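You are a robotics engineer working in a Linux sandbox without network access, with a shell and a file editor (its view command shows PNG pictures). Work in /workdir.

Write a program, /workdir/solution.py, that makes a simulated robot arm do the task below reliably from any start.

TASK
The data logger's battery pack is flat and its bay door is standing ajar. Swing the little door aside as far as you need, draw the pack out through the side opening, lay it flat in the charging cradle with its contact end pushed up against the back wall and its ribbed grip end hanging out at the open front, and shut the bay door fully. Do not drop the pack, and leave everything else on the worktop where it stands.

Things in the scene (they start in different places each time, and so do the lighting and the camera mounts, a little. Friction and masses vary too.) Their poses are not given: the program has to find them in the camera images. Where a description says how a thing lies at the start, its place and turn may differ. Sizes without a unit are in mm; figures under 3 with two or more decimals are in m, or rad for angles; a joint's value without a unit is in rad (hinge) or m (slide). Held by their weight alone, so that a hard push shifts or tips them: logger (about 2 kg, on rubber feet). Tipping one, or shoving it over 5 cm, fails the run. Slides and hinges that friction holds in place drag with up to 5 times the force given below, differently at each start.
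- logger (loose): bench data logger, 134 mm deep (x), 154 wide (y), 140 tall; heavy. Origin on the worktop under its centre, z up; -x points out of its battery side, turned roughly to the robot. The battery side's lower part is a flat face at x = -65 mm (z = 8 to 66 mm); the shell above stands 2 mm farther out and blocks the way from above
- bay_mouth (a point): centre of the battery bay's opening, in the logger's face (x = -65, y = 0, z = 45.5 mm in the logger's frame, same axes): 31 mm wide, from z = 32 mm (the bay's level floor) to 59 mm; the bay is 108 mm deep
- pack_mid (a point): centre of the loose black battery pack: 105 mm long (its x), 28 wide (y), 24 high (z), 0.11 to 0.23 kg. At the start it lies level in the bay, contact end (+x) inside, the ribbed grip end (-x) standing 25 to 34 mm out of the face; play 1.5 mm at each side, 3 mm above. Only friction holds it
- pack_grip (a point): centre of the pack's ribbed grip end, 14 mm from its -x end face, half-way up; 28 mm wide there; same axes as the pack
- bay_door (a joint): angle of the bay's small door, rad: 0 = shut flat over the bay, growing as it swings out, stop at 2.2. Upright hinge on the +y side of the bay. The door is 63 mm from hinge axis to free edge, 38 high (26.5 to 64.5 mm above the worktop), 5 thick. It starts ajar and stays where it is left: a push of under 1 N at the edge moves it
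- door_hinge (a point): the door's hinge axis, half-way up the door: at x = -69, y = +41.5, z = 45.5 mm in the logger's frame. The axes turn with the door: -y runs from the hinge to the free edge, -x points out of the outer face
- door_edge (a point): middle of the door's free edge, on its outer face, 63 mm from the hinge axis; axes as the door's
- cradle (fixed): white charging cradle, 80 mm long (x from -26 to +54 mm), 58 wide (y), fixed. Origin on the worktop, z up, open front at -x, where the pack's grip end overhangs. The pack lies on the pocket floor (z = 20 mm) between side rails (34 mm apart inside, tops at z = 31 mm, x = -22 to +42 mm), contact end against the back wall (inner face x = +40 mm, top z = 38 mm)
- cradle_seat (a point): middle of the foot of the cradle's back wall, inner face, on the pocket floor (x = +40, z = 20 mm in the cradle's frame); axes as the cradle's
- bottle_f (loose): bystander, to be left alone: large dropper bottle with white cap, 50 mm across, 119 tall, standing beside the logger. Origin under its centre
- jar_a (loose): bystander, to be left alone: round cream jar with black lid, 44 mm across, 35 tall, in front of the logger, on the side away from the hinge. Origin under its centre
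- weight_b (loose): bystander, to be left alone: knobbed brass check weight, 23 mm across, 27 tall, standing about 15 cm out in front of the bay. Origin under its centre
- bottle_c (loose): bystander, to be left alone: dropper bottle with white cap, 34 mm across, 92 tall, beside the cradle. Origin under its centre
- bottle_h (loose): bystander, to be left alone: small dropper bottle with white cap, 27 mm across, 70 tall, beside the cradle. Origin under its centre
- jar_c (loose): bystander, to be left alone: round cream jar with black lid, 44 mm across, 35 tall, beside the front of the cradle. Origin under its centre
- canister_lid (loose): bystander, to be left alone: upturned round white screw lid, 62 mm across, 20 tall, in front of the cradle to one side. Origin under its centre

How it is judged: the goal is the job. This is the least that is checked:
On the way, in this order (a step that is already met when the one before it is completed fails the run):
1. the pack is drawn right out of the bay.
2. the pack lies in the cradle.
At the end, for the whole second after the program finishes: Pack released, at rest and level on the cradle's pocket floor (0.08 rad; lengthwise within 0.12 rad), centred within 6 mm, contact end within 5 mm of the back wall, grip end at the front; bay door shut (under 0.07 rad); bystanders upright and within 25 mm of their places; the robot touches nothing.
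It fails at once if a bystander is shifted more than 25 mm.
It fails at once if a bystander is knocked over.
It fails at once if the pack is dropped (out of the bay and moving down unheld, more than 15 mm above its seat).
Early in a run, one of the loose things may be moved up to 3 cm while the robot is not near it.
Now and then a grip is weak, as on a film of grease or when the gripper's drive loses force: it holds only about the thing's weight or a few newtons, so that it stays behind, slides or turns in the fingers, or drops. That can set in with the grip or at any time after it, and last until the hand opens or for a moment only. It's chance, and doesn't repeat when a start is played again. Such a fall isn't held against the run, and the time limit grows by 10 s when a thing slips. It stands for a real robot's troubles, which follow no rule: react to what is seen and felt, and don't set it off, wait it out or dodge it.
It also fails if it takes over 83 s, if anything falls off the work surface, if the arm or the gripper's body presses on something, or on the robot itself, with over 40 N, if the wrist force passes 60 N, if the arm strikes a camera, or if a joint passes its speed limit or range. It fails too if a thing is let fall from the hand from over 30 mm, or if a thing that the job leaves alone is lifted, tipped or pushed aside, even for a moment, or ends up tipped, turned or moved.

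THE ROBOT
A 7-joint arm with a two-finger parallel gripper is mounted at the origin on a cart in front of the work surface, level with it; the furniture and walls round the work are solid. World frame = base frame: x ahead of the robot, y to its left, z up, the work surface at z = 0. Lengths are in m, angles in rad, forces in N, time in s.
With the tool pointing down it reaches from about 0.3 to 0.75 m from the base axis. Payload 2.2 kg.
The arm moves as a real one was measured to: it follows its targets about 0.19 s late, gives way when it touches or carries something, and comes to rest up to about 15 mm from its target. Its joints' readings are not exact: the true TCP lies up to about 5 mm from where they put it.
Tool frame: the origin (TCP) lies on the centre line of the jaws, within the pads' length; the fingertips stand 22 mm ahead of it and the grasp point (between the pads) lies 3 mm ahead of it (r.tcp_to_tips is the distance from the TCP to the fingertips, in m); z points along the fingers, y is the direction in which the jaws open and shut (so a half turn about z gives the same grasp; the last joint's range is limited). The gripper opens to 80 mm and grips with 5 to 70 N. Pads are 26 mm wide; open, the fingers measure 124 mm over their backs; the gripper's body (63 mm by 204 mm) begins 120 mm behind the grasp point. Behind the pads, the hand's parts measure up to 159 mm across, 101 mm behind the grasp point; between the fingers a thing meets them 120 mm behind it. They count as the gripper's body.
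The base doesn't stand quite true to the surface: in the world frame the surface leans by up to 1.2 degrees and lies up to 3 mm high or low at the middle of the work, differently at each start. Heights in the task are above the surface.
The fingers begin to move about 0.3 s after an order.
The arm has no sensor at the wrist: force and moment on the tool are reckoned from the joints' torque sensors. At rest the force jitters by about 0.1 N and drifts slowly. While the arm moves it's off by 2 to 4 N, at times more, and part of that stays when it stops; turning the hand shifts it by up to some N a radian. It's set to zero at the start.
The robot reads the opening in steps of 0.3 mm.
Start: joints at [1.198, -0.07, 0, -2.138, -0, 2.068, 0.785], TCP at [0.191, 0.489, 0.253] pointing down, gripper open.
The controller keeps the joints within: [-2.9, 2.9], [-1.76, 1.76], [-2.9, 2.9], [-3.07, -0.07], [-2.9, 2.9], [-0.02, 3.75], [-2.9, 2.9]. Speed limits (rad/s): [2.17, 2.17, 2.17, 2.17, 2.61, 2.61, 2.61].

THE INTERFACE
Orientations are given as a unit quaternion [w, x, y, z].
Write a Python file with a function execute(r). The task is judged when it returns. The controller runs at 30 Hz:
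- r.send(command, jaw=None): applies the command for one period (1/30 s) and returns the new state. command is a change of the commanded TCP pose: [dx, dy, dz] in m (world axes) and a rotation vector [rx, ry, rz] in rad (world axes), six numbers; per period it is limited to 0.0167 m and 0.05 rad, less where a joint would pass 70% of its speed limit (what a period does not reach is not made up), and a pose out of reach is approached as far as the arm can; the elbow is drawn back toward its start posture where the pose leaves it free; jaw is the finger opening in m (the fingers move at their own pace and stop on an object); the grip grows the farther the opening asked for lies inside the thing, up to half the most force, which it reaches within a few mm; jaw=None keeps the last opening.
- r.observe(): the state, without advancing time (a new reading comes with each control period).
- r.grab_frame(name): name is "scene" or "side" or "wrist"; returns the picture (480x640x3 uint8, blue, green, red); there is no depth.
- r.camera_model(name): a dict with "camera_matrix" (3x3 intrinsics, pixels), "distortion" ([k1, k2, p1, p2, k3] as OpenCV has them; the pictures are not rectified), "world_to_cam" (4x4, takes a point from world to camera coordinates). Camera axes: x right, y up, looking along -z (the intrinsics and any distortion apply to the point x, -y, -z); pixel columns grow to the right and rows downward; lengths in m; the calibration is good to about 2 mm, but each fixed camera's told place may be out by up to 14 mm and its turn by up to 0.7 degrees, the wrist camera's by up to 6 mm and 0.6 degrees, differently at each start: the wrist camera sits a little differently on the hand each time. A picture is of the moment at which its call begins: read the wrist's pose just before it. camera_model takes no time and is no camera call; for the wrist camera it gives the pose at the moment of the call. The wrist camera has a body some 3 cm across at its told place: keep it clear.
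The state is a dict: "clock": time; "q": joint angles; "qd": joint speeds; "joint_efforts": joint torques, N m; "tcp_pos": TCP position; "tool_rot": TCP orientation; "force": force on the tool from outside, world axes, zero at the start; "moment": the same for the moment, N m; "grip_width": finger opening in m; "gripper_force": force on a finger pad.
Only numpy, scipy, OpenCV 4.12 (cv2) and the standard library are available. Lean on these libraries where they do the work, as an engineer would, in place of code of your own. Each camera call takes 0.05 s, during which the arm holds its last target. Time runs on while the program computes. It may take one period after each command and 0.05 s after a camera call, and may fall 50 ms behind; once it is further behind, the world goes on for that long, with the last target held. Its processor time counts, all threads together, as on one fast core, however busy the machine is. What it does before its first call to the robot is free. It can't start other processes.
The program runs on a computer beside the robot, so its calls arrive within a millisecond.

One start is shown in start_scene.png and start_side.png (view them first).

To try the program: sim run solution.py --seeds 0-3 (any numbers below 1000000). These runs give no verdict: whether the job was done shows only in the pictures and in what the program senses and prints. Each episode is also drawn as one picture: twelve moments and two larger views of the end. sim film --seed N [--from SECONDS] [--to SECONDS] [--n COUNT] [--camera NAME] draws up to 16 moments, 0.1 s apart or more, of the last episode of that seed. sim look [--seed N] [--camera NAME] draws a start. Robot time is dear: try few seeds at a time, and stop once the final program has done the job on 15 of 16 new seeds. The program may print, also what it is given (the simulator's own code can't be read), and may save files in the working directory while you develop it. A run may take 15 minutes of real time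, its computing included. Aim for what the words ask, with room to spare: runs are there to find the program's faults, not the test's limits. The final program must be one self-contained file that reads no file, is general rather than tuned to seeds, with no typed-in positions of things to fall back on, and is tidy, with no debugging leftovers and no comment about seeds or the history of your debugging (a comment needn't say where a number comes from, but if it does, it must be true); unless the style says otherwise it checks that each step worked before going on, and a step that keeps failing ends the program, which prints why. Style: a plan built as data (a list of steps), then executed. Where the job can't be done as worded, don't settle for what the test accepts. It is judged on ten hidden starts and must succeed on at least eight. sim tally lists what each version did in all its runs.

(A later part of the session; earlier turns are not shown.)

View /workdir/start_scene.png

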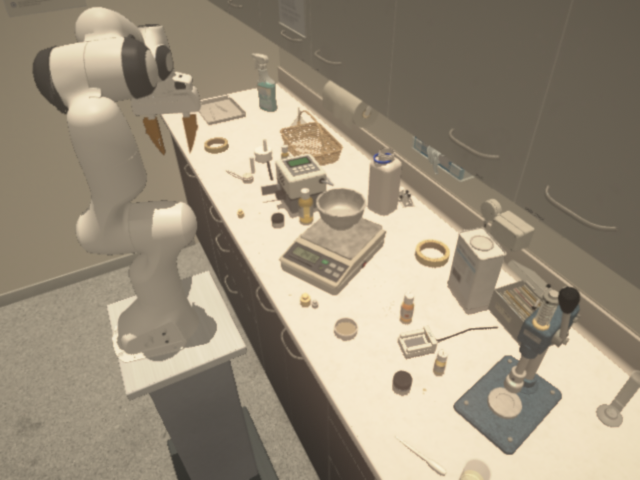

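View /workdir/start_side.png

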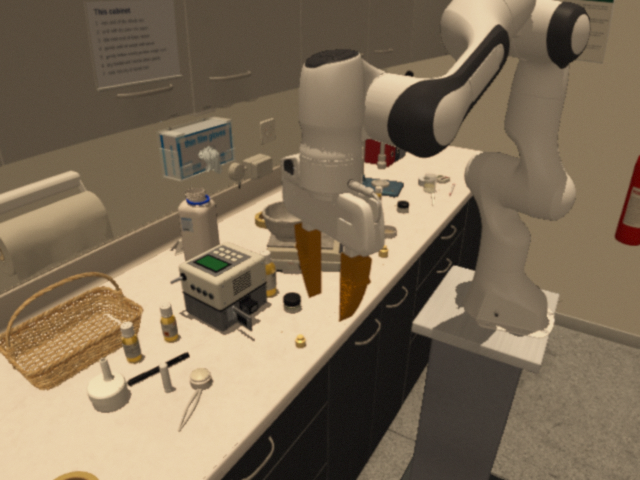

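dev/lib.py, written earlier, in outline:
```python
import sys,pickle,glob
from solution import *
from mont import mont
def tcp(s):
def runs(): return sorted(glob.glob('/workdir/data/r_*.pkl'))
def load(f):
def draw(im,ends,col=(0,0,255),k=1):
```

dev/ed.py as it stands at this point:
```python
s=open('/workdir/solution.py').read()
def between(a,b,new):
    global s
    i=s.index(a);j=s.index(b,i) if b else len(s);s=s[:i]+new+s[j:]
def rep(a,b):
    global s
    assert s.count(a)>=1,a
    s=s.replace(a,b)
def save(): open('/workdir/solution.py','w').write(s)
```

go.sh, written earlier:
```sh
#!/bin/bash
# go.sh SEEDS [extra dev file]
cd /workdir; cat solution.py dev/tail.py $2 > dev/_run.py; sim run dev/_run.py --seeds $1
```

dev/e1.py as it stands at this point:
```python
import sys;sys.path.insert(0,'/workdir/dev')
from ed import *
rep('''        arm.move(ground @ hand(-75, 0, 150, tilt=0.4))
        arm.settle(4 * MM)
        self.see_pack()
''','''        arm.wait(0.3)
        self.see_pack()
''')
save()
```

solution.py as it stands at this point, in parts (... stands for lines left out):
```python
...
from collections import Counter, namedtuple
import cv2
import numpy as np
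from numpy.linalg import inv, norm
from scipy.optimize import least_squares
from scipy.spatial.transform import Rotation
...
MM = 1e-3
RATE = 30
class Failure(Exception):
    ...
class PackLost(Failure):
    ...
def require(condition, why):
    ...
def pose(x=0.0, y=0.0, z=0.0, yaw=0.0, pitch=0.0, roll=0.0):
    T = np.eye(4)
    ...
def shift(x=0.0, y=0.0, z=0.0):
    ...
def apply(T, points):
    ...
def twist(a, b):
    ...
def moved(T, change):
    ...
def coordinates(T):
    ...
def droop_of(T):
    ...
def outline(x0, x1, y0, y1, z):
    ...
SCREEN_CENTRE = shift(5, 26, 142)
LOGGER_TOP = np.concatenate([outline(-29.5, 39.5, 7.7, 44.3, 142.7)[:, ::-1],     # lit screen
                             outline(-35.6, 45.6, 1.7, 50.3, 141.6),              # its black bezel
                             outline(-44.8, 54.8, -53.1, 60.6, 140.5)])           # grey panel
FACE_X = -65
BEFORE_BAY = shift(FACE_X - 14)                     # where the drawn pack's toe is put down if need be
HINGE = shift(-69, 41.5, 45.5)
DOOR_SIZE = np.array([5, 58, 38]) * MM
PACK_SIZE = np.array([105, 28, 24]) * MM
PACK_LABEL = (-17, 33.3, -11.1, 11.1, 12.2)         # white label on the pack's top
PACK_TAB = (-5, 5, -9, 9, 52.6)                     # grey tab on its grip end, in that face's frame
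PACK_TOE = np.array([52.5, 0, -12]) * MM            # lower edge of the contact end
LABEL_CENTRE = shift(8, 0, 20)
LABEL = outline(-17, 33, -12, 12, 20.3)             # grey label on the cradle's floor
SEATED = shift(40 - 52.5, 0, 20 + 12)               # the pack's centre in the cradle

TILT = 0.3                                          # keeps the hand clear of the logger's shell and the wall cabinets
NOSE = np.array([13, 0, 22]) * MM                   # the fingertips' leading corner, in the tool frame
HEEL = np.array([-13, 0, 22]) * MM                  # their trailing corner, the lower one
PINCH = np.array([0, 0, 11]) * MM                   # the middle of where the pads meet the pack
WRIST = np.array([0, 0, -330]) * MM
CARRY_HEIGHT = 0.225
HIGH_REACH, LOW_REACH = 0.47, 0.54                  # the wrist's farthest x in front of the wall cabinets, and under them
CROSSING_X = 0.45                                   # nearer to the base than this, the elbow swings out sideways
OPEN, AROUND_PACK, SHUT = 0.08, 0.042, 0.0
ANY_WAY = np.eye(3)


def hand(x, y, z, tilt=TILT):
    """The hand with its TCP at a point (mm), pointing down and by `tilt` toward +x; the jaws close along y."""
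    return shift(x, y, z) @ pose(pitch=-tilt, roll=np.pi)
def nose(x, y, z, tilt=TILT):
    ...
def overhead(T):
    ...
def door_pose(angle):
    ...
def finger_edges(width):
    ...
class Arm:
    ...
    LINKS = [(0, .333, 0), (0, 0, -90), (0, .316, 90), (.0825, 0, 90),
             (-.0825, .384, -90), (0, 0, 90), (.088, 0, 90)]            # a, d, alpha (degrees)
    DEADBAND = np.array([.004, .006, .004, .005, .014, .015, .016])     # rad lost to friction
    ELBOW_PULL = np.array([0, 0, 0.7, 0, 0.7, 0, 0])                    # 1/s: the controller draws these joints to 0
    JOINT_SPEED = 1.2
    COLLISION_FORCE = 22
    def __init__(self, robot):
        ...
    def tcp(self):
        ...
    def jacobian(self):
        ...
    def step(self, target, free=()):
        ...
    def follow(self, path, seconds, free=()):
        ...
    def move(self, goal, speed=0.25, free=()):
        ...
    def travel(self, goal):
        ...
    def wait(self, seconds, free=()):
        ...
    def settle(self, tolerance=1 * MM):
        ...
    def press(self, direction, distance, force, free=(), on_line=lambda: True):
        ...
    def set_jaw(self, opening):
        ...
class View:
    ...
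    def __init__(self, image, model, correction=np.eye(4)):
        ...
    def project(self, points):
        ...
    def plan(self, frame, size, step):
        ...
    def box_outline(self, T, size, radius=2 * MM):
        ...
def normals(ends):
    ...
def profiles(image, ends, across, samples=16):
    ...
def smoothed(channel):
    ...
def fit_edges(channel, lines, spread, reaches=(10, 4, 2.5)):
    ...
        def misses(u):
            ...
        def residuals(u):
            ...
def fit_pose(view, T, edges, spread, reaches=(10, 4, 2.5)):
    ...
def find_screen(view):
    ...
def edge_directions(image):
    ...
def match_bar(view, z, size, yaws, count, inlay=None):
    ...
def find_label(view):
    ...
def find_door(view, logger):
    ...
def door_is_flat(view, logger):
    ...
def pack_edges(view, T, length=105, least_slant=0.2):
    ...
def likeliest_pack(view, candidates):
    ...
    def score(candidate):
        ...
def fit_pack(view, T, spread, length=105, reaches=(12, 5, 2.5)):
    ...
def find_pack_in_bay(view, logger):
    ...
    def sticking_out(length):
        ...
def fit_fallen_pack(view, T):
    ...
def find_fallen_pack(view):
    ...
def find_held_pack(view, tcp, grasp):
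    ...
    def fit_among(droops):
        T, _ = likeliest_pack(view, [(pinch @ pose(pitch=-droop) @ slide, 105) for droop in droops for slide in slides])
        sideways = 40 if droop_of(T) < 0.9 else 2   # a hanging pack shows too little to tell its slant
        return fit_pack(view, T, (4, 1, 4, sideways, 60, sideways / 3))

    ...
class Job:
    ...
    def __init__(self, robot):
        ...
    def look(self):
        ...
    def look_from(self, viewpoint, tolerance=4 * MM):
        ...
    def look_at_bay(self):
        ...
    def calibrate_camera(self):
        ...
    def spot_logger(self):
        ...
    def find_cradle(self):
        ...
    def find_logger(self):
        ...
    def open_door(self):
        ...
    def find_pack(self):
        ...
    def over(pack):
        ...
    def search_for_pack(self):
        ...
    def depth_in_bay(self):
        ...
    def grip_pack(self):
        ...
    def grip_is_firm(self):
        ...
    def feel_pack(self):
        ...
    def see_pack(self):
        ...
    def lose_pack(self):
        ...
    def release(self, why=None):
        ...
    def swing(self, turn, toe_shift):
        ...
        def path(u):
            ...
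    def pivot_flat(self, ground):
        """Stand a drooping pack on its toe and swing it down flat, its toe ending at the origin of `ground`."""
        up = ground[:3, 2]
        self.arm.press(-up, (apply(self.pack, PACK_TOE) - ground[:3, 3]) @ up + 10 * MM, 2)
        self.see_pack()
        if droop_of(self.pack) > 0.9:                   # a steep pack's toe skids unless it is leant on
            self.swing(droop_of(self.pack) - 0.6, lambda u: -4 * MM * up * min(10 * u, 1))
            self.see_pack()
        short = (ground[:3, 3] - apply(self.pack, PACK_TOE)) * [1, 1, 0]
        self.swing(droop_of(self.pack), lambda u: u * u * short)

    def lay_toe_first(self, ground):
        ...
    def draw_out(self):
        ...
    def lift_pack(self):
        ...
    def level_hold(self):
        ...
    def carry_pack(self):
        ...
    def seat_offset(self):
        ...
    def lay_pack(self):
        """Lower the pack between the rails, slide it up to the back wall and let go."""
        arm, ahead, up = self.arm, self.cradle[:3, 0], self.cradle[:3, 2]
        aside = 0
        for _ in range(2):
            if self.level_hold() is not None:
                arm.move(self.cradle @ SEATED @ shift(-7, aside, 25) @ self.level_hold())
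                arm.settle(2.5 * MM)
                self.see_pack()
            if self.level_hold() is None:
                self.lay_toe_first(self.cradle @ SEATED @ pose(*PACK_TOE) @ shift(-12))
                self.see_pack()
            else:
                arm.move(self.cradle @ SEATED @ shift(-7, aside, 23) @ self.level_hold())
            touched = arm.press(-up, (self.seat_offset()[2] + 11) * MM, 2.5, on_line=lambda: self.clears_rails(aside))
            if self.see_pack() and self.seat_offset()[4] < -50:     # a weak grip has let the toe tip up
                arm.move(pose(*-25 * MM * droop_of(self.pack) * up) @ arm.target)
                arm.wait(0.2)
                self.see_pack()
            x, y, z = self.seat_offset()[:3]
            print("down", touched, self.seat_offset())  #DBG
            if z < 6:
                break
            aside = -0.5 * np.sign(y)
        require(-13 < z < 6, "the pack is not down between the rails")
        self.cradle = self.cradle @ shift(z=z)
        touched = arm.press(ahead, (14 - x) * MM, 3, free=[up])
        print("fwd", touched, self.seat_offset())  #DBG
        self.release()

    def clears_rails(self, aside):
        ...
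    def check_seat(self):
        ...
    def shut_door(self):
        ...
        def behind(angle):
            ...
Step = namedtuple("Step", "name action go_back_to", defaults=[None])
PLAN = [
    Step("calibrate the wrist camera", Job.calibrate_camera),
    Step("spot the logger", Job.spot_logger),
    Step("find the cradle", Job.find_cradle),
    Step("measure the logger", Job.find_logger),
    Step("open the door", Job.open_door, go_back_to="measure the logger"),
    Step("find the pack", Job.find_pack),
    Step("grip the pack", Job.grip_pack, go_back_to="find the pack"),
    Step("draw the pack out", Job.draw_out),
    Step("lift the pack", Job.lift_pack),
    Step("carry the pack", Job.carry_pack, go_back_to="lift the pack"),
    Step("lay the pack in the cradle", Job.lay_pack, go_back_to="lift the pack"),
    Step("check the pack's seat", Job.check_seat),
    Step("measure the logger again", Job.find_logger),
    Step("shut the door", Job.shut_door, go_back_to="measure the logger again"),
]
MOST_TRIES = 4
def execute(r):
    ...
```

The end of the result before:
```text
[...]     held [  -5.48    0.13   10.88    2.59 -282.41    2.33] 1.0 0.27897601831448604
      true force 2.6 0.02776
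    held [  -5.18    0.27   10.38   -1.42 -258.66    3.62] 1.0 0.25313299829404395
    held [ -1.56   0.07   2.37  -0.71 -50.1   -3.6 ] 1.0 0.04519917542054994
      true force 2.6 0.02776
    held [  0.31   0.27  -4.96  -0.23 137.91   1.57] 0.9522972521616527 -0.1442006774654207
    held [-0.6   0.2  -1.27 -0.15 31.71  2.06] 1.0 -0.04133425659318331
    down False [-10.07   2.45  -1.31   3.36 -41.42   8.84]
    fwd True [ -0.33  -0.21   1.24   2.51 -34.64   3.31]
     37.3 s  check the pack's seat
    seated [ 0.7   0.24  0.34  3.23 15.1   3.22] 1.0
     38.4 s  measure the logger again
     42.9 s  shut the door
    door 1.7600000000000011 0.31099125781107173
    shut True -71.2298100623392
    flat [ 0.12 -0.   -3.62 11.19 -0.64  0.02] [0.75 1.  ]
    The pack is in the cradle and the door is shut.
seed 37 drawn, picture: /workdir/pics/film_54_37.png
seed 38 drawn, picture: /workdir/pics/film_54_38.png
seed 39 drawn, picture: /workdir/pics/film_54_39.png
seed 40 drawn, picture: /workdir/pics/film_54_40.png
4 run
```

```bash
cd /workdir && python3 - <<'E'
import sys;sys.path.insert(0,'dev')
from lib import *
vs,log=load('data/r_1799217002.481_ec62.pkl')
for i,l in enumerate(log):
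    s=l[0]
    if (22<s['clock']<25.8 or 36<s['clock']<40.7) and i%4==0: print(round(s['clock'],2),s['tcp_pos']*1000,s['force'],l[3][:3]*1000)
ims=[overlay(vs[i],vs[i+1].j) for i in range(len(vs)-1) if 18<vs[i].s['clock']<41]
vs,log=load('data/r_1799217002.442_e30d.pkl')
ims+=[overlay(vs[i],vs[i+1].j) for i in range(len(vs)-1) if 26<vs[i].s['clock']<41]
m=mont(ims[:16],4);cv2.imwrite('pics/a.png',cv2.resize(m,None,fx=.75,fy=.75,interpolation=cv2.INTER_AREA))
E
```

View /workdir/pics/a.png

```text
22.11 [ 433.68 -356.52  127.1 ] [ 3.11  3.38 -2.88] [ 0.57  0.47 -0.68]
22.24 [ 433.56 -356.67  124.86] [ 3.3   3.87 -2.33] [ 0.68  0.56 -0.44]
22.38 [ 433.77 -356.44  122.45] [ 3.24  3.36 -2.21] [ 0.48  0.29 -0.03]
22.51 [ 434.08 -355.79  119.97] [ 2.87  3.45 -2.28] [ 0.17 -0.42  0.46]
22.64 [ 434.33 -355.39  117.86] [ 2.83  4.07 -2.2 ] [-0.08 -0.87  0.57]
22.77 [ 434.51 -355.38  116.04] [ 2.18  4.3  -2.28] [-0.26 -0.93  0.39]
22.91 [ 434.41 -355.76  114.16] [2.85 4.63 0.88] [-0.16 -0.6   0.27]
23.04 [ 434.76 -356.15  114.15] [3.1  5.28 0.4 ] [-0.51 -0.26 -1.72]
23.18 [ 435.04 -356.64  113.99] [2.76 5.26 0.93] [-0.79  0.18 -3.56]
23.31 [ 435.15 -356.91  113.91] [2.7  5.49 0.52] [-0.9   0.49 -1.52]
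23.68 [ 435.18 -356.9   113.94] [2.7  5.33 0.03] [-0.83  0.46 -0.08]
23.82 [ 435.18 -356.91  113.97] [ 2.63  5.34 -0.19] [-0.9   0.05  0.04]
23.95 [ 434.91 -357.35  114.16] [ 2.76  4.88 -2.47] [-2.94  0.07 -0.4 ]
24.08 [ 432.19 -359.6   114.25] [ 4.19  5.05 -1.5 ] [-4.91  1.76 -0.93]
24.22 [ 425.18 -361.84  114.3 ] [ 4.58  4.38 -1.73] [-4.59  3.25 -0.69]
24.35 [ 415.5  -363.51  113.97] [ 5.27  3.88 -1.43] [-3.18  3.98  0.51]
24.48 [ 405.72 -365.26  113.95] [ 4.94  3.32 -0.95] [-2.88  4.64  0.92]
24.62 [ 395.9  -366.45  113.9 ] [5.92 4.1  0.1 ] [-3.33  4.61  0.37]
24.75 [ 385.92 -367.98  113.84] [6.13 4.68 1.38] [-3.97  4.85 -1.36]
24.88 [ 376.74 -369.51  113.77] [6.69 4.92 3.15] [-5.25  5.06 -4.24]
25.02 [ 368.85 -370.69  113.71] [6.66 5.53 5.58] [-7.22  4.97 -8.15]
25.15 [ 362.64 -371.91  113.7 ] [ 8.03  7.65 11.62] [ -9.87   5.01 -12.85]
25.28 [ 358.51 -372.38  113.5 ] [ 7.88  9.45 18.3 ] [-13.34   4.44 -17.66]
25.42 [ 355.26 -373.16  113.29] [ 7.38 10.45 22.64] [1.82 1.33 4.8 ]
25.55 [ 353.97 -374.13  113.98] [5.19 6.84 6.28] [3.1 2.3 4.1]
25.68 [ 354.22 -373.24  114.16] [ 3.55  4.98 -0.71] [2.86 1.41 3.93]
36.12 [545.   369.05 133.7 ] [ 5.17  2.3  -2.38] [1.84 1.73 0.49]
36.26 [545.41 369.38 132.17] [ 4.89  2.53 -2.  ] [1.42 1.4  0.03]
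36.39 [545.76 369.73 130.38] [ 4.33  2.2  -1.45] [ 1.08  1.05 -0.19]
36.52 [546.04 369.96 128.39] [ 4.54  2.28 -2.01] [ 0.79  0.82 -0.2 ]
36.66 [546.27 370.12 126.4 ] [ 4.49  2.84 -1.15] [ 0.57  0.66 -0.2 ]
36.79 [546.42 370.29 124.34] [ 5.08  3.19 -1.28] [ 0.41  0.49 -0.15]
36.92 [546.42 370.33 122.1 ] [ 5.3   2.96 -0.77] [0.41 0.45 0.09]
37.06 [546.75 370.49 121.02] [4.97 2.67 0.12] [ 0.08  0.29 -0.83]
37.19 [546.83 370.5  120.9 ] [4.51 2.38 2.25] [ 0.    0.28 -2.66]
37.33 [546.93 370.54 120.87] [4.27 2.25 2.67] [-0.1   0.24 -3.12]
37.46 [546.79 370.62 120.85] [4.62 1.98 2.63] [ 0.05  0.16 -0.88]
37.81 [546.84 370.61 120.91] [4.72 2.21 1.97] [-0.08  0.13 -0.04]
37.94 [546.82 370.9  121.01] [5.22 2.02 0.28] [-1.16 -0.01 -0.38]
38.08 [545.93 372.51 120.98] [6.05 0.64 0.48] [-3.48 -0.95 -1.36]
38.21 [543.17 373.27 120.97] [6.49 0.72 1.04] [-6.09 -0.54 -2.61]
38.34 [536.26 375.04 120.97] [ 6.07 -0.47 -0.87] [-6.32 -0.76 -3.02]
38.48 [527.17 377.48 120.88] [ 6.45 -0.42 -0.17] [-5.68 -1.36 -3.47]
38.61 [518.13 379.65 120.72] [ 6.52 -0.47  0.94] [-5.9  -1.52 -4.71]
38.74 [509.9  381.69 120.46] [ 6.   -1.04  4.94] [-7.27 -1.47 -6.93]
38.88 [501.83 383.95 120.09] [5.98 0.43 6.35] [ -8.6   -1.69 -10.07]
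39.01 [494.6  385.69 119.46] [6.07 1.64 8.97] [-10.16  -1.52 -13.78]
39.14 [488.06 387.35 118.52] [ 5.89  0.78 12.45] [-11.37  -1.49 -17.66]
39.27 [481.69 389.07 116.86] [ 5.61  1.88 15.59] [-11.47  -1.81 -20.85]
39.41 [474.85 391.04 114.36] [ 4.07  2.4  20.85] [ -9.62  -2.69 -22.71]
39.54 [467.81 393.12 111.22] [ 1.79  1.48 21.26] [ -5.97  -4.03 -22.89]
39.67 [463.63 394.29 109.07] [ 0.92  2.15 20.12] [ -3.5   -4.84 -22.55]
39.81 [463.35 394.38 108.92] [ 0.59  2.81 20.68] [ -3.58  -4.84 -22.81]
40.17 [463.74 394.29 109.2 ] [ 1.13  2.88 18.86] [ -3.93  -4.76 -23.06]
40.31 [464.47 395.25 111.24] [ 5.57  3.18 -3.2 ] [ -2.51  -2.62 -10.49]
40.44 [463.82 394.44 110.44] [ 5.47  3.75 -3.23] [ 1.66  0.91 -4.09]
40.58 [464.33 393.   108.96] [ 5.57  3.51 -3.35] [ 1.15  2.35 -2.61]
```

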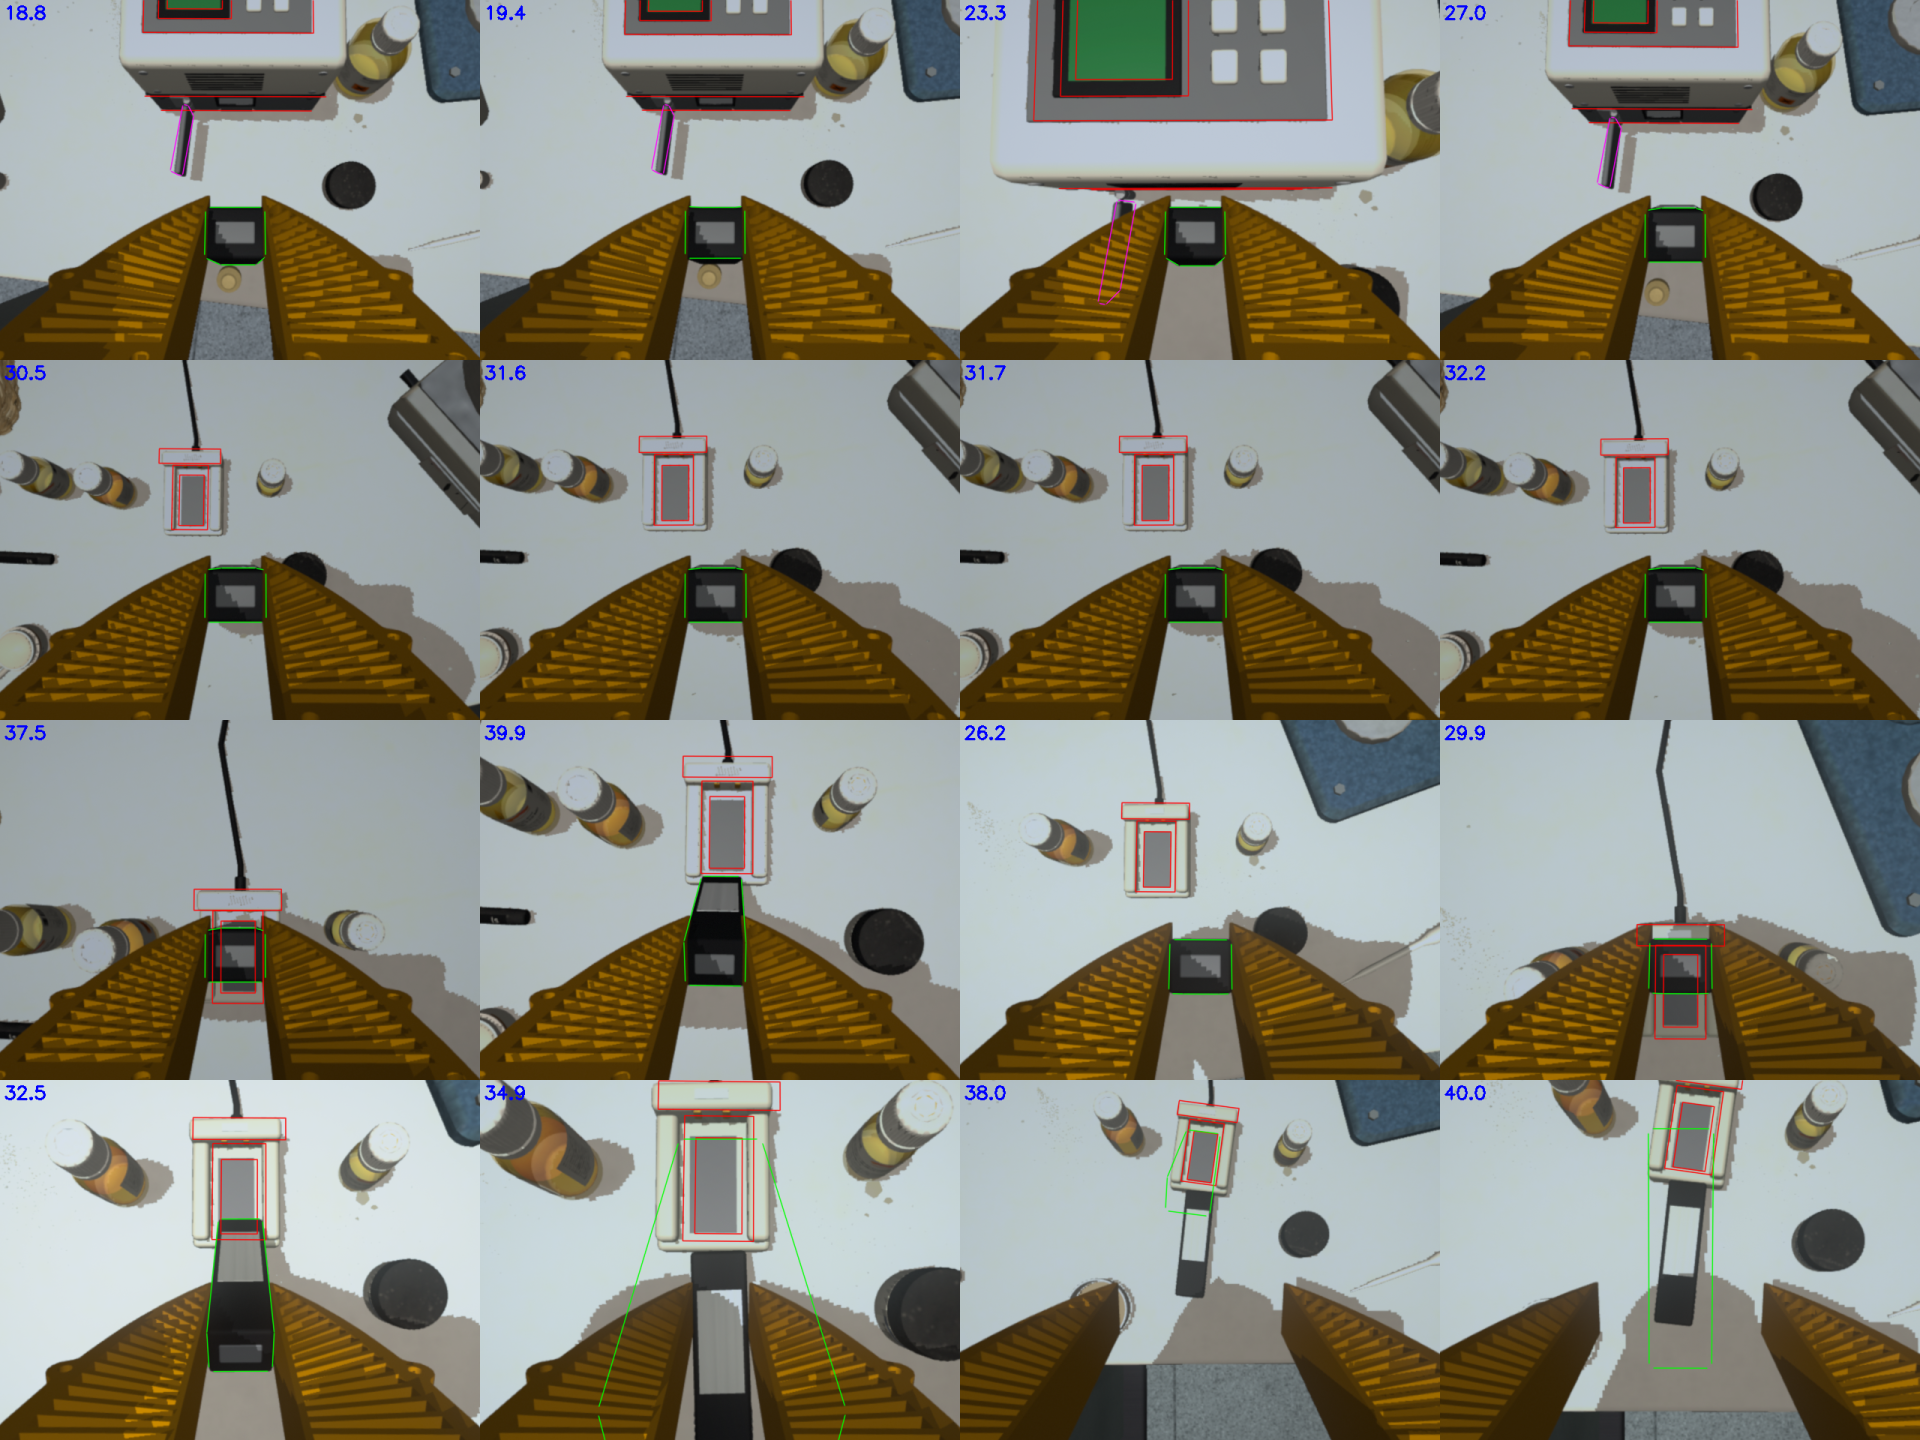

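```bash
cd /workdir && cat > dev/e1.py <<'E'
import sys;sys.path.insert(0,'/workdir/dev')
from ed import *
rep('''        if droop_of(self.pack) > 0.9:                   # a steep pack's toe skids unless it is leant on
''','''        if droop_of(self.pack) > STEEP:                 # its toe skids unless it is leant on and the pads let it turn
            self.arm.set_jaw(LIGHT_GRIP)
''')
rep("OPEN, AROUND_PACK, SHUT = 0.08, 0.042, 0.0","OPEN, AROUND_PACK, LIGHT_GRIP, SHUT = 0.08, 0.042, 0.0275, 0.0\nSTEEP = 0.9                                         # droop beyond which the pack counts as hanging")
rep("if droop_of(T) < 0.9 else 2 ","if droop_of(T) < STEEP else 2 ")
rep('''SEATED = shift''','''BEFORE_CRADLE = shift(-26 - 14)                     # where a hanging pack's toe is put down
SEATED = shift''')
rep('''            if self.level_hold() is None:
                self.lay_toe_first''','''            if droop_of(self.pack) > STEEP:             # the cradle's floor is too short to swing it down on
                self.lay_toe_first(self.cradle @ BEFORE_CRADLE)
                self.release("the pack has turned in the fingers")
            if self.level_hold() is None:
                self.lay_toe_first''')
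save()
E
python3 dev/e1.py; rm -rf dev/claim_*; echo '[[6.3,99,0.02772,1],[6.3,0.5,0.02775,1],[5.0,0.5,0.02775,1],[3.0,0.5,0.02775,1]]' > dev/faults.json; dev/go.sh 37,38,41,42 dev/fault.py | grep -v -E "calibrate|spot the|qmin|^    logger"
```

```text
seed 37: stopped at 83.00 s: out of time (83.0 s, 12.78 s of it while the program computed)
  peaks (forces smoothed over 0.04 s; joint_speed as a share of its limit): {'wrist_N': 13.18, 'joint_speed': 0.4}
  printed:
    data/r_1799217156.303_d33a.pkl
      0.0 s  find the cradle
    cradle [ 532.56  375.      0.68 -219.4     0.02    0.01]
      2.6 s  measure the logger
      5.9 s  open the door
    door 1.740000000000001 0.3321501565283442
     11.3 s  find the pack
    stub [-44.51   1.62  45.54   2.     0.06  -0.12] 29 0.9087086904013786
     11.5 s  grip the pack
    grip 0.026025 34.990234449505806 [  37.66    0.     20.83   -0.01 -301.41 3139.89]
     14.9 s  draw the pack out
    FAULT [6.3, 0.5, 0.02775, 1] 14.9167
    held [-1.32 -0.13 -1.79  1.65  4.67 -3.65] 0.9204225592553976 0.004732656720682158
     17.3 s  lift the pack
    held [-1.31 -0.12 -1.88  2.25  3.51 -3.28] 0.9363370875448118 -0.005448054073566117
     18.8 s  carry the pack
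    held [  -63.36    -0.06    30.23    -0.24 -1794.58     0.06] 0.7615911670549464 1.7870601258112875
    cradle [-1.1  -0.95 -4.08  1.55  0.01  0.01] [0.94 1.   1.   1.  ]
    held [  -63.53    -0.12    30.65     0.85 -1796.21    -0.27] 0.7650013167517217 1.806197383164759
     23.3 s  lay the pack in the cradle
    held [  -63.46    -0.08    30.52     0.18 -1795.79    -0.04] 0.7681051570114336 1.8008368616927468
    held [  -63.45    -0.08    30.4      0.18 -1796.93    -0.09] 0.7683179299853948 1.8006663195361532
    held [  -43.63    -0.04    21.46     1.6  -1414.73    -0.97] 1.0 1.4178007657315308
     36.3 s  failed: the pack has turned in the fingers
     36.3 s  find the pack
    fallen [ 322.28  492.87    3.23 2504.46  -18.63   -8.43] 0.27220683063142653 0.0
    fallen [  415.54   428.3     61.99 -1826.85  -100.61    36.74] 0.2792303189452414 0.296875
    fallen [ 419.31  355.96   87.05 1805.45  153.2    29.73] 0.1023096278157092 0.203125
    fallen [ 220.37  178.1   -15.12 1654.91  -83.      1.66] 0.4663423861719955 0.453125
    fallen [ 451.58  403.28   17.44 2905.91  156.81   33.13] 0.2954403475864736 0.421875
    fallen [  269.03   271.58    77.16 -1225.39  -121.24   -22.45] 0.36347100869908505 0.484375
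    fallen [  196.08   188.56   -19.66 -1399.38    39.99    -8.77] 0.35767477099582046 0.421875
    fallen [  268.19   531.16    47.25 -1190.13   -50.44    26.22] 0.4030956249337922 0.3125
    fallen [ 176.01  227.36   75.18 1566.44   -1.66   26.39] 0.22033308560058681 0.3125
    fallen [486.11  99.01  -2.58 485.18  15.02   8.29] 0.27176388779888266 0.0625
    fallen [ 418.35  422.27   30.08 1218.1   -44.65  -25.41] 0.3731529165925486 0.359375
    fallen [459.85 125.95  93.94 392.11 176.49 -11.52] 0.47261566144108635 0.28125
    fallen [ 221.59  321.24  -15.96 1706.02   59.53    6.88] 0.4162794666862215 0.4375
    fallen [  257.71   453.23    60.64 -2751.93   -63.8     45.45] 0.3285569429296333 0.03125
    fallen [  262.69   458.99    83.86 -2601.65  -109.3     10.54] 0.3144901799876455 0.03125
    fallen [ 295.94  175.04   -4.44 1609.48  -99.82  -64.06] 0.342000396749649 0.328125
    fallen [  596.77   514.86    53.83 -2450.      27.83    -0.24] 0.18103624090532008 0.28125
    fallen [ 293.76  226.74   76.52 1550.15   -5.16   31.61] 0.18099241460385054 0.328125
     49.9 s  failed: the pack is nowhere in sight with its label up
     49.9 s  find the pack
    fallen [ 357.75  307.56    9.79 1136.89   26.74   30.17] 0.24883785467309227 0.25
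    fallen [  418.99   428.97    49.8  -1846.42    -8.6      9.92] 0.2101186107066691 0.28125
    fallen [ 395.45  335.04   79.97 2562.97  117.27   -0.29] 0.09998904182684673 0.1875
    fallen [ 221.95  181.46   -9.87 1658.79  -41.49   15.05] 0.45452554200926104 0.375
    fallen [ 301.87  286.87   41.19 1136.33  127.46   24.62] 0.3210826294373031 0.359375
    fallen [  270.57   273.7     81.5  -1228.86  -111.53    -8.36] 0.3070876355599099 0.5
    fallen [  197.82   193.25   -14.92 -1416.01    43.72    31.26] 0.31016791219734935 0.390625
    fallen [  240.49   265.82    21.12 -1393.    -106.58   -30.27] 0.35165884601753983 0.359375
    fallen [ 176.37  228.19   75.91 1570.03    4.65   27.79] 0.2205275524457174 0.3125
    fallen [476.25  99.74   7.18 458.78  51.32   4.29] 0.26327418463562263 0.03125
    fallen [467.83 113.41  37.54 488.18   2.07  -4.23] 0.27640207291206875 0.09375
    fallen [459.67 126.27  94.6  389.17 180.74 -13.33] 0.4687557637625717 0.28125
    fallen [ 220.58  324.16  -18.78 1662.36  -71.55   -0.65] 0.4445517500275985 0.359375
    fallen [  250.56   449.44    57.36 -2752.74  -118.5     11.54] 0.31148463989193526 0.03125
    fallen [  261.14   458.19    83.42 -2588.43   -27.55    -2.45] 0.3125799214656052 0.046875
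    fallen [ 294.37  171.51  -10.78 1623.71  -76.23  -64.77] 0.3712811483864912 0.34375
    fallen [  597.69   515.26    51.   -2449.56     5.8      8.03] 0.1821117828449509 0.296875
    fallen [ 293.84  226.5    76.43 1547.39  -13.95   28.63] 0.16310354212132175 0.3125
     64.2 s  failed: the pack is nowhere in sight with its label up
     64.2 s  find the pack
    fallen [ 358.22  306.33    9.24 1122.5   103.94   -2.14] 0.30054516321357855 0.234375
    fallen [  417.36   426.99    52.43 -1861.62  -162.64   -34.79] 0.18322954647013023 0.296875
    fallen [ 397.15  338.53   88.79 2537.31  -55.04   -7.18] 0.14562103999844056 0.203125
    fallen [ 223.48  183.86   -3.13 1652.32  -39.14   12.14] 0.4974909945650683 0.390625
    fallen [ 301.73  286.11   39.51 1135.38  137.3    32.17] 0.3107881535407032 0.3125
    fallen [  270.53   273.67    81.04 -1226.48  -115.15    -2.73] 0.31132637740529584 0.46875
    fallen [  195.97   189.64   -20.82 -1395.17     2.72    -2.05] 0.3578287235666648 0.4375
    fallen [  214.82   316.19    41.05 -3134.23   -24.67    60.49] 0.3400847637702396 0.03125
    fallen [ 176.12  227.85   75.06 1569.45    1.9    26.56] 0.22045098696311766 0.3125
    fallen [473.95 102.78  19.12 376.59  49.23   7.08] 0.1769162325518181 0.171875
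    fallen [467.89 113.34  37.25 496.32 -16.23  -1.77] 0.278385161762272 0.046875
    fallen [460.09 125.91  93.62 394.44 172.27  -8.91] 0.4673709687842952 0.28125
    fallen [ 220.77  319.78  -20.36 1685.26  -22.23   -3.22] 0.4071205558899128 0.390625
    fallen [  258.26   454.93    72.6  -2753.33   -87.88    29.22] 0.3010074493438086 0.046875
    fallen [  261.52   458.31    83.11 -2585.91    -7.62     0.41] 0.30734157591880495 0.03125
    fallen [ 294.72  172.17   -9.14 1627.65  -69.31  -59.95] 0.3669627515173604 0.34375
    fallen [  598.03   515.4     49.8  -2452.17    -4.81     5.65] 0.17477882534376377 0.3125
    fallen [ 293.64  226.39   75.89 1549.08  -14.7    30.21] 0.16659042449861783 0.328125
     78.7 s  failed: the pack is nowhere in sight with its label up
     78.7 s  find the pack
    fallen [ 358.08  305.9     6.95 1133.89   63.23    3.03] 0.29607055382892183 0.265625
    fallen [  417.37   426.98    52.17 -1862.72  -164.15   -28.95] 0.190927134279677 0.28125
    fallen [ 395.64  334.49   78.38 2568.17  113.41   -9.06] 0.12335508013520453 0.15625
seed 38: ran (72.18 s, 1.1 s of it while the program computed)
  peaks (forces smoothed over 0.04 s; joint_speed as a share of its limit): {'wrist_N': 5.82, 'joint_speed': 0.29}
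  printed:
    data/r_1799217156.293_2dae.pkl
      0.0 s  find the cradle
    cradle [ 473.54 -388.8    11.2  -137.4    -0.07   -0.01]
      3.6 s  measure the logger
      6.8 s  open the door
    door 1.8000000000000012 0.29246804989744785
     12.2 s  find the pack
    stub [-47.59   2.36  44.43   0.37   0.22   0.04] 29 1.0
     12.4 s  grip the pack
    grip 0.026025 35.921933437130065 [  34.53    0.     20.16    0.15 -301.3  3141.21]
     17.4 s  draw the pack out
    FAULT [6.3, 99, 0.02772, 1] 17.3833
    held [ 0.19  0.76 -1.58 -4.23  6.04 15.52] 0.8867834006421641 -0.02207336785244833
     19.7 s  lift the pack
    held [ 0.12  0.75 -1.46 -4.15 -2.31 15.49] 0.9044635534264533 -0.02028882497533092
     21.3 s  carry the pack
    held [  -59.31     0.09    29.5     -1.22 -1739.63     1.  ] 0.8992922887852027 1.7392426314453013
    cradle [-2.88 -0.7  -2.8   9.36 -0.05 -0.03] [1. 1. 1. 1.]
    held [  -59.31     0.1     29.44    -1.25 -1740.27     0.85] 0.8760609267977036 1.750616980003213
     25.8 s  lay the pack in the cradle
    held [  -59.31     0.08    29.48    -1.31 -1739.81     1.03] 0.8944259378564489 1.7467174481172236
    held [  -59.17     0.05    29.5     -0.71 -1737.23     0.6 ] 0.899744104855833 1.7411850149349404
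      true force 3.1 0.02776
    held [  -31.39     0.34    18.59    -9.03 -1125.56     1.32] 1.0 1.1309024486764196
     37.8 s  failed: the pack has turned in the fingers
     37.8 s  find the pack
    fallen [ 378.03 -376.96   17.79 -125.51  -12.42   -8.73] 1.0 1.0
     38.7 s  grip the pack
    grip 0.026025 34.900955110788345 [  29.89    0.     17.71    0.62 -149.56 3140.92]
     43.8 s  draw the pack out
     43.8 s  lift the pack
    held [ 1.83 -0.38 -0.13 -1.52 13.29 -7.22] 0.8572540874894409 -0.031057048358022372
     45.4 s  carry the pack
    held [ 1.81 -0.38 -0.04 -0.55 13.96 -8.86] 0.8414026159222403 -0.15105692455691144
    cradle [-0.03  1.68 -0.91 -0.95  0.02 -0.01] [1. 1. 1. 1.]
    held [ 1.79 -0.4   0.01 -0.79 13.1  -7.5 ] 0.8731173394818662 -0.16461753216493022
     48.4 s  lay the pack in the cradle
    held [ 1.84 -0.39 -0.13 -1.62 13.55 -6.53] 0.7504837865922062 -0.0025644097946412253
    held [ 2.01 -0.24 -0.92 -1.2  40.55 -5.79] 0.8415915587715032 -0.030440236139847025
    down True [ -5.19  -1.     0.06  -0.31 -30.34  -2.08]
    fwd True [  1.4    0.27   0.83  -0.5  -21.94   3.15]
     55.3 s  check the pack's seat
    seated [  0.23  -0.83   0.11  11.39 -17.18   0.99] 0.9840800503916051
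     57.4 s  measure the logger again
     62.0 s  shut the door
    door 1.8000000000000012 0.2757211463758907
    shut True -73.93452449369416
    flat [-1.22  0.   -2.47 -8.5  -0.38  0.03] [0.25 1.  ]
    The pack is in the cradle and the door is shut.
seed 41: ran (52.51 s, 0.79 s of it while the program computed)
  peaks (forces smoothed over 0.04 s; joint_speed as a share of its limit): {'wrist_N': 11.53, 'joint_speed': 0.34}
  printed:
    data/r_1799217156.533_fc32.pkl
      0.0 s  find the cradle
    cradle [ 553.9  -287.17    9.07   66.71   -0.01   -0.  ]
      3.9 s  measure the logger
      7.3 s  open the door
    door 1.7800000000000011 0.2718558527220239
     12.8 s  find the pack
    stub [-42.39   2.18  44.5    0.79   0.18  -0.16] 27 0.884977204126067
     13.1 s  grip the pack
    grip 0.026025 34.975212067365646 [  40.57    0.     21.6     2.   -299.23 3141.58]
     16.1 s  draw the pack out
    FAULT [5.0, 0.5, 0.02775, 1] 16.0667
    held [ 0.04  0.33 -2.24 -3.98 -2.28  5.37] 0.9681961431053562 -0.0016663100420055785
     18.5 s  lift the pack
    held [ 0.07  0.31 -2.25 -2.08 -0.99  5.96] 0.9681960016440552 -0.010677605910316126
     20.1 s  carry the pack
    held [  -9.34   -1.14   20.54    3.76 -500.49  -41.45] 0.8957321980828246 0.5003615986615717
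    cradle [ 1.81  2.31 -1.44 -1.9   0.05 -0.  ] [0.94 1.   0.75 1.  ]
    held [  -9.31   -1.2    20.36   14.5  -501.92  -39.67] 0.8584447376279178 0.49837230106795655
     25.0 s  lay the pack in the cradle
    held [  -9.35   -1.14   20.6     6.19 -500.08  -41.71] 0.884472100070504 0.4976112573658616
    held [  -8.17   -0.86   18.99   -7.57 -465.4   -36.14] 0.900773648784762 0.45981842155245145
    held [   0.09   -0.65    6.13    3.63 -118.34  -13.92] 0.8947918124515545 0.11196535476404296
    held [  1.62  -0.87   1.97   4.14 -19.02 -18.13] 0.9364213214622696 0.009101917420390002
    down True [-10.08   0.79   2.32 -15.9    9.07  -6.82]
    fwd True [  1.45   1.     3.18 -20.23  16.75  -1.98]
     36.5 s  check the pack's seat
    seated [ 0.19 -0.17 -0.   -7.53 11.82 -6.13] 0.9251889264227825
     37.6 s  measure the logger again
     42.0 s  shut the door
    door 1.7600000000000011 0.2897065958664183
    shut True -72.5119845709218
    flat [-0.18 -0.   -4.31  6.14 -0.7   0.03] [0.94 1.  ]
    The pack is in the cradle and the door is shut.
seed 42: ran (67.08 s, 0.92 s of it while the program computed)
  peaks (forces smoothed over 0.04 s; joint_speed as a share of its limit): {'wrist_N': 9.47, 'joint_speed': 0.4}
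  printed:
    data/r_1799217156.566_2014.pkl
      0.0 s  find the cradle
    cradle [ 586.51 -361.29   -0.67  162.25   -0.01    0.01]
      3.8 s  measure the logger
      7.2 s  open the door
    door 1.720000000000001 0.22897416798306586
     12.5 s  find the pack
    stub [-45.11   2.92  45.14   3.94   0.24   0.05] 27 1.0
     12.8 s  grip the pack
    grip 0.026025 35.370752960661775 [   37.18     0.      20.68    -0.36  -301.01 -3141.24]
     17.8 s  draw the pack out
    FAULT [3.0, 0.5, 0.02775, 1] 17.7583
    held [-0.39  0.79 -0.88 -4.8   2.26 15.11] 0.9363429245459868 -0.011940273587335622
     20.1 s  lift the pack
      true force 34.9 0.026025
    held [  -54.87    -0.05    38.29    -0.42 -1582.9      0.2 ] 0.6518808699485739 1.5656150803945847
    held [  -54.85    -0.08    38.19    -0.23 -1582.56     0.17] 0.643152503778834 1.5666865504739358
    held [  -54.9     -0.09    38.46    -0.24 -1582.04     0.15] 0.6344931633330848 1.5620647513352557
    held [ -18.54    0.1    17.44    2.47 -699.04    2.9 ] 0.9861441385514784 0.6819018542757493
     32.7 s  failed: the pack has slipped in the fingers
     32.7 s  find the pack
    fallen [397.51 352.43  20.07 118.76 -13.18  15.84] 1.0 1.0
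     33.7 s  grip the pack
    grip 0.026025 34.97793227434158 [  30.17    0.     17.96    0.61 -148.92 3141.32]
     37.2 s  draw the pack out
     37.2 s  lift the pack
    held [-0.57  0.27  0.11  0.14  9.12  4.1 ] 0.8731037393184504 -0.027961535941482873
     38.8 s  carry the pack
    held [-0.58  0.14  0.12 -1.2   9.02  5.85] 0.8731026521001587 -0.15116305209619588
    cradle [-2.8   0.95  1.32  3.8  -0.    0.03] [1. 1. 1. 1.]
    held [-0.57  0.11  0.07 -1.65  9.03  7.14] 0.8572408599809038 -0.16133070269175231
     44.3 s  lay the pack in the cradle
    held [-0.56  0.1   0.09 -0.44 10.9   4.07] 0.8731126400401051 -0.0011545750735044874
    held [-0.38  0.07 -0.63 -1.89 30.48  4.11] 0.8732233695906678 -0.022128145095626266
    down True [ -5.89  -1.21   0.15  -0.45 -22.12  -4.68]
    fwd True [  2.18   0.85   0.07  -0.34 -14.96   2.23]
     50.7 s  check the pack's seat
    seated [ 0.99 -1.57  0.47 -1.7   6.74  1.02] 0.9681735884374453
     52.1 s  measure the logger again
     56.7 s  shut the door
    door 1.720000000000001 0.24310088365604895
    shut True -74.40483278411
    flat [-1.72  0.   -4.11 -1.29 -0.65  0.03] [1. 1.]
    The pack is in the cradle and the door is shut.
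seed 37 drawn, picture: /workdir/pics/film_58_37.png
seed 38 drawn, picture: /workdir/pics/film_58_38.png
seed 41 drawn, picture: /workdir/pics/film_58_41.png
seed 42 drawn, picture: /workdir/pics/film_58_42.png
4 run
```

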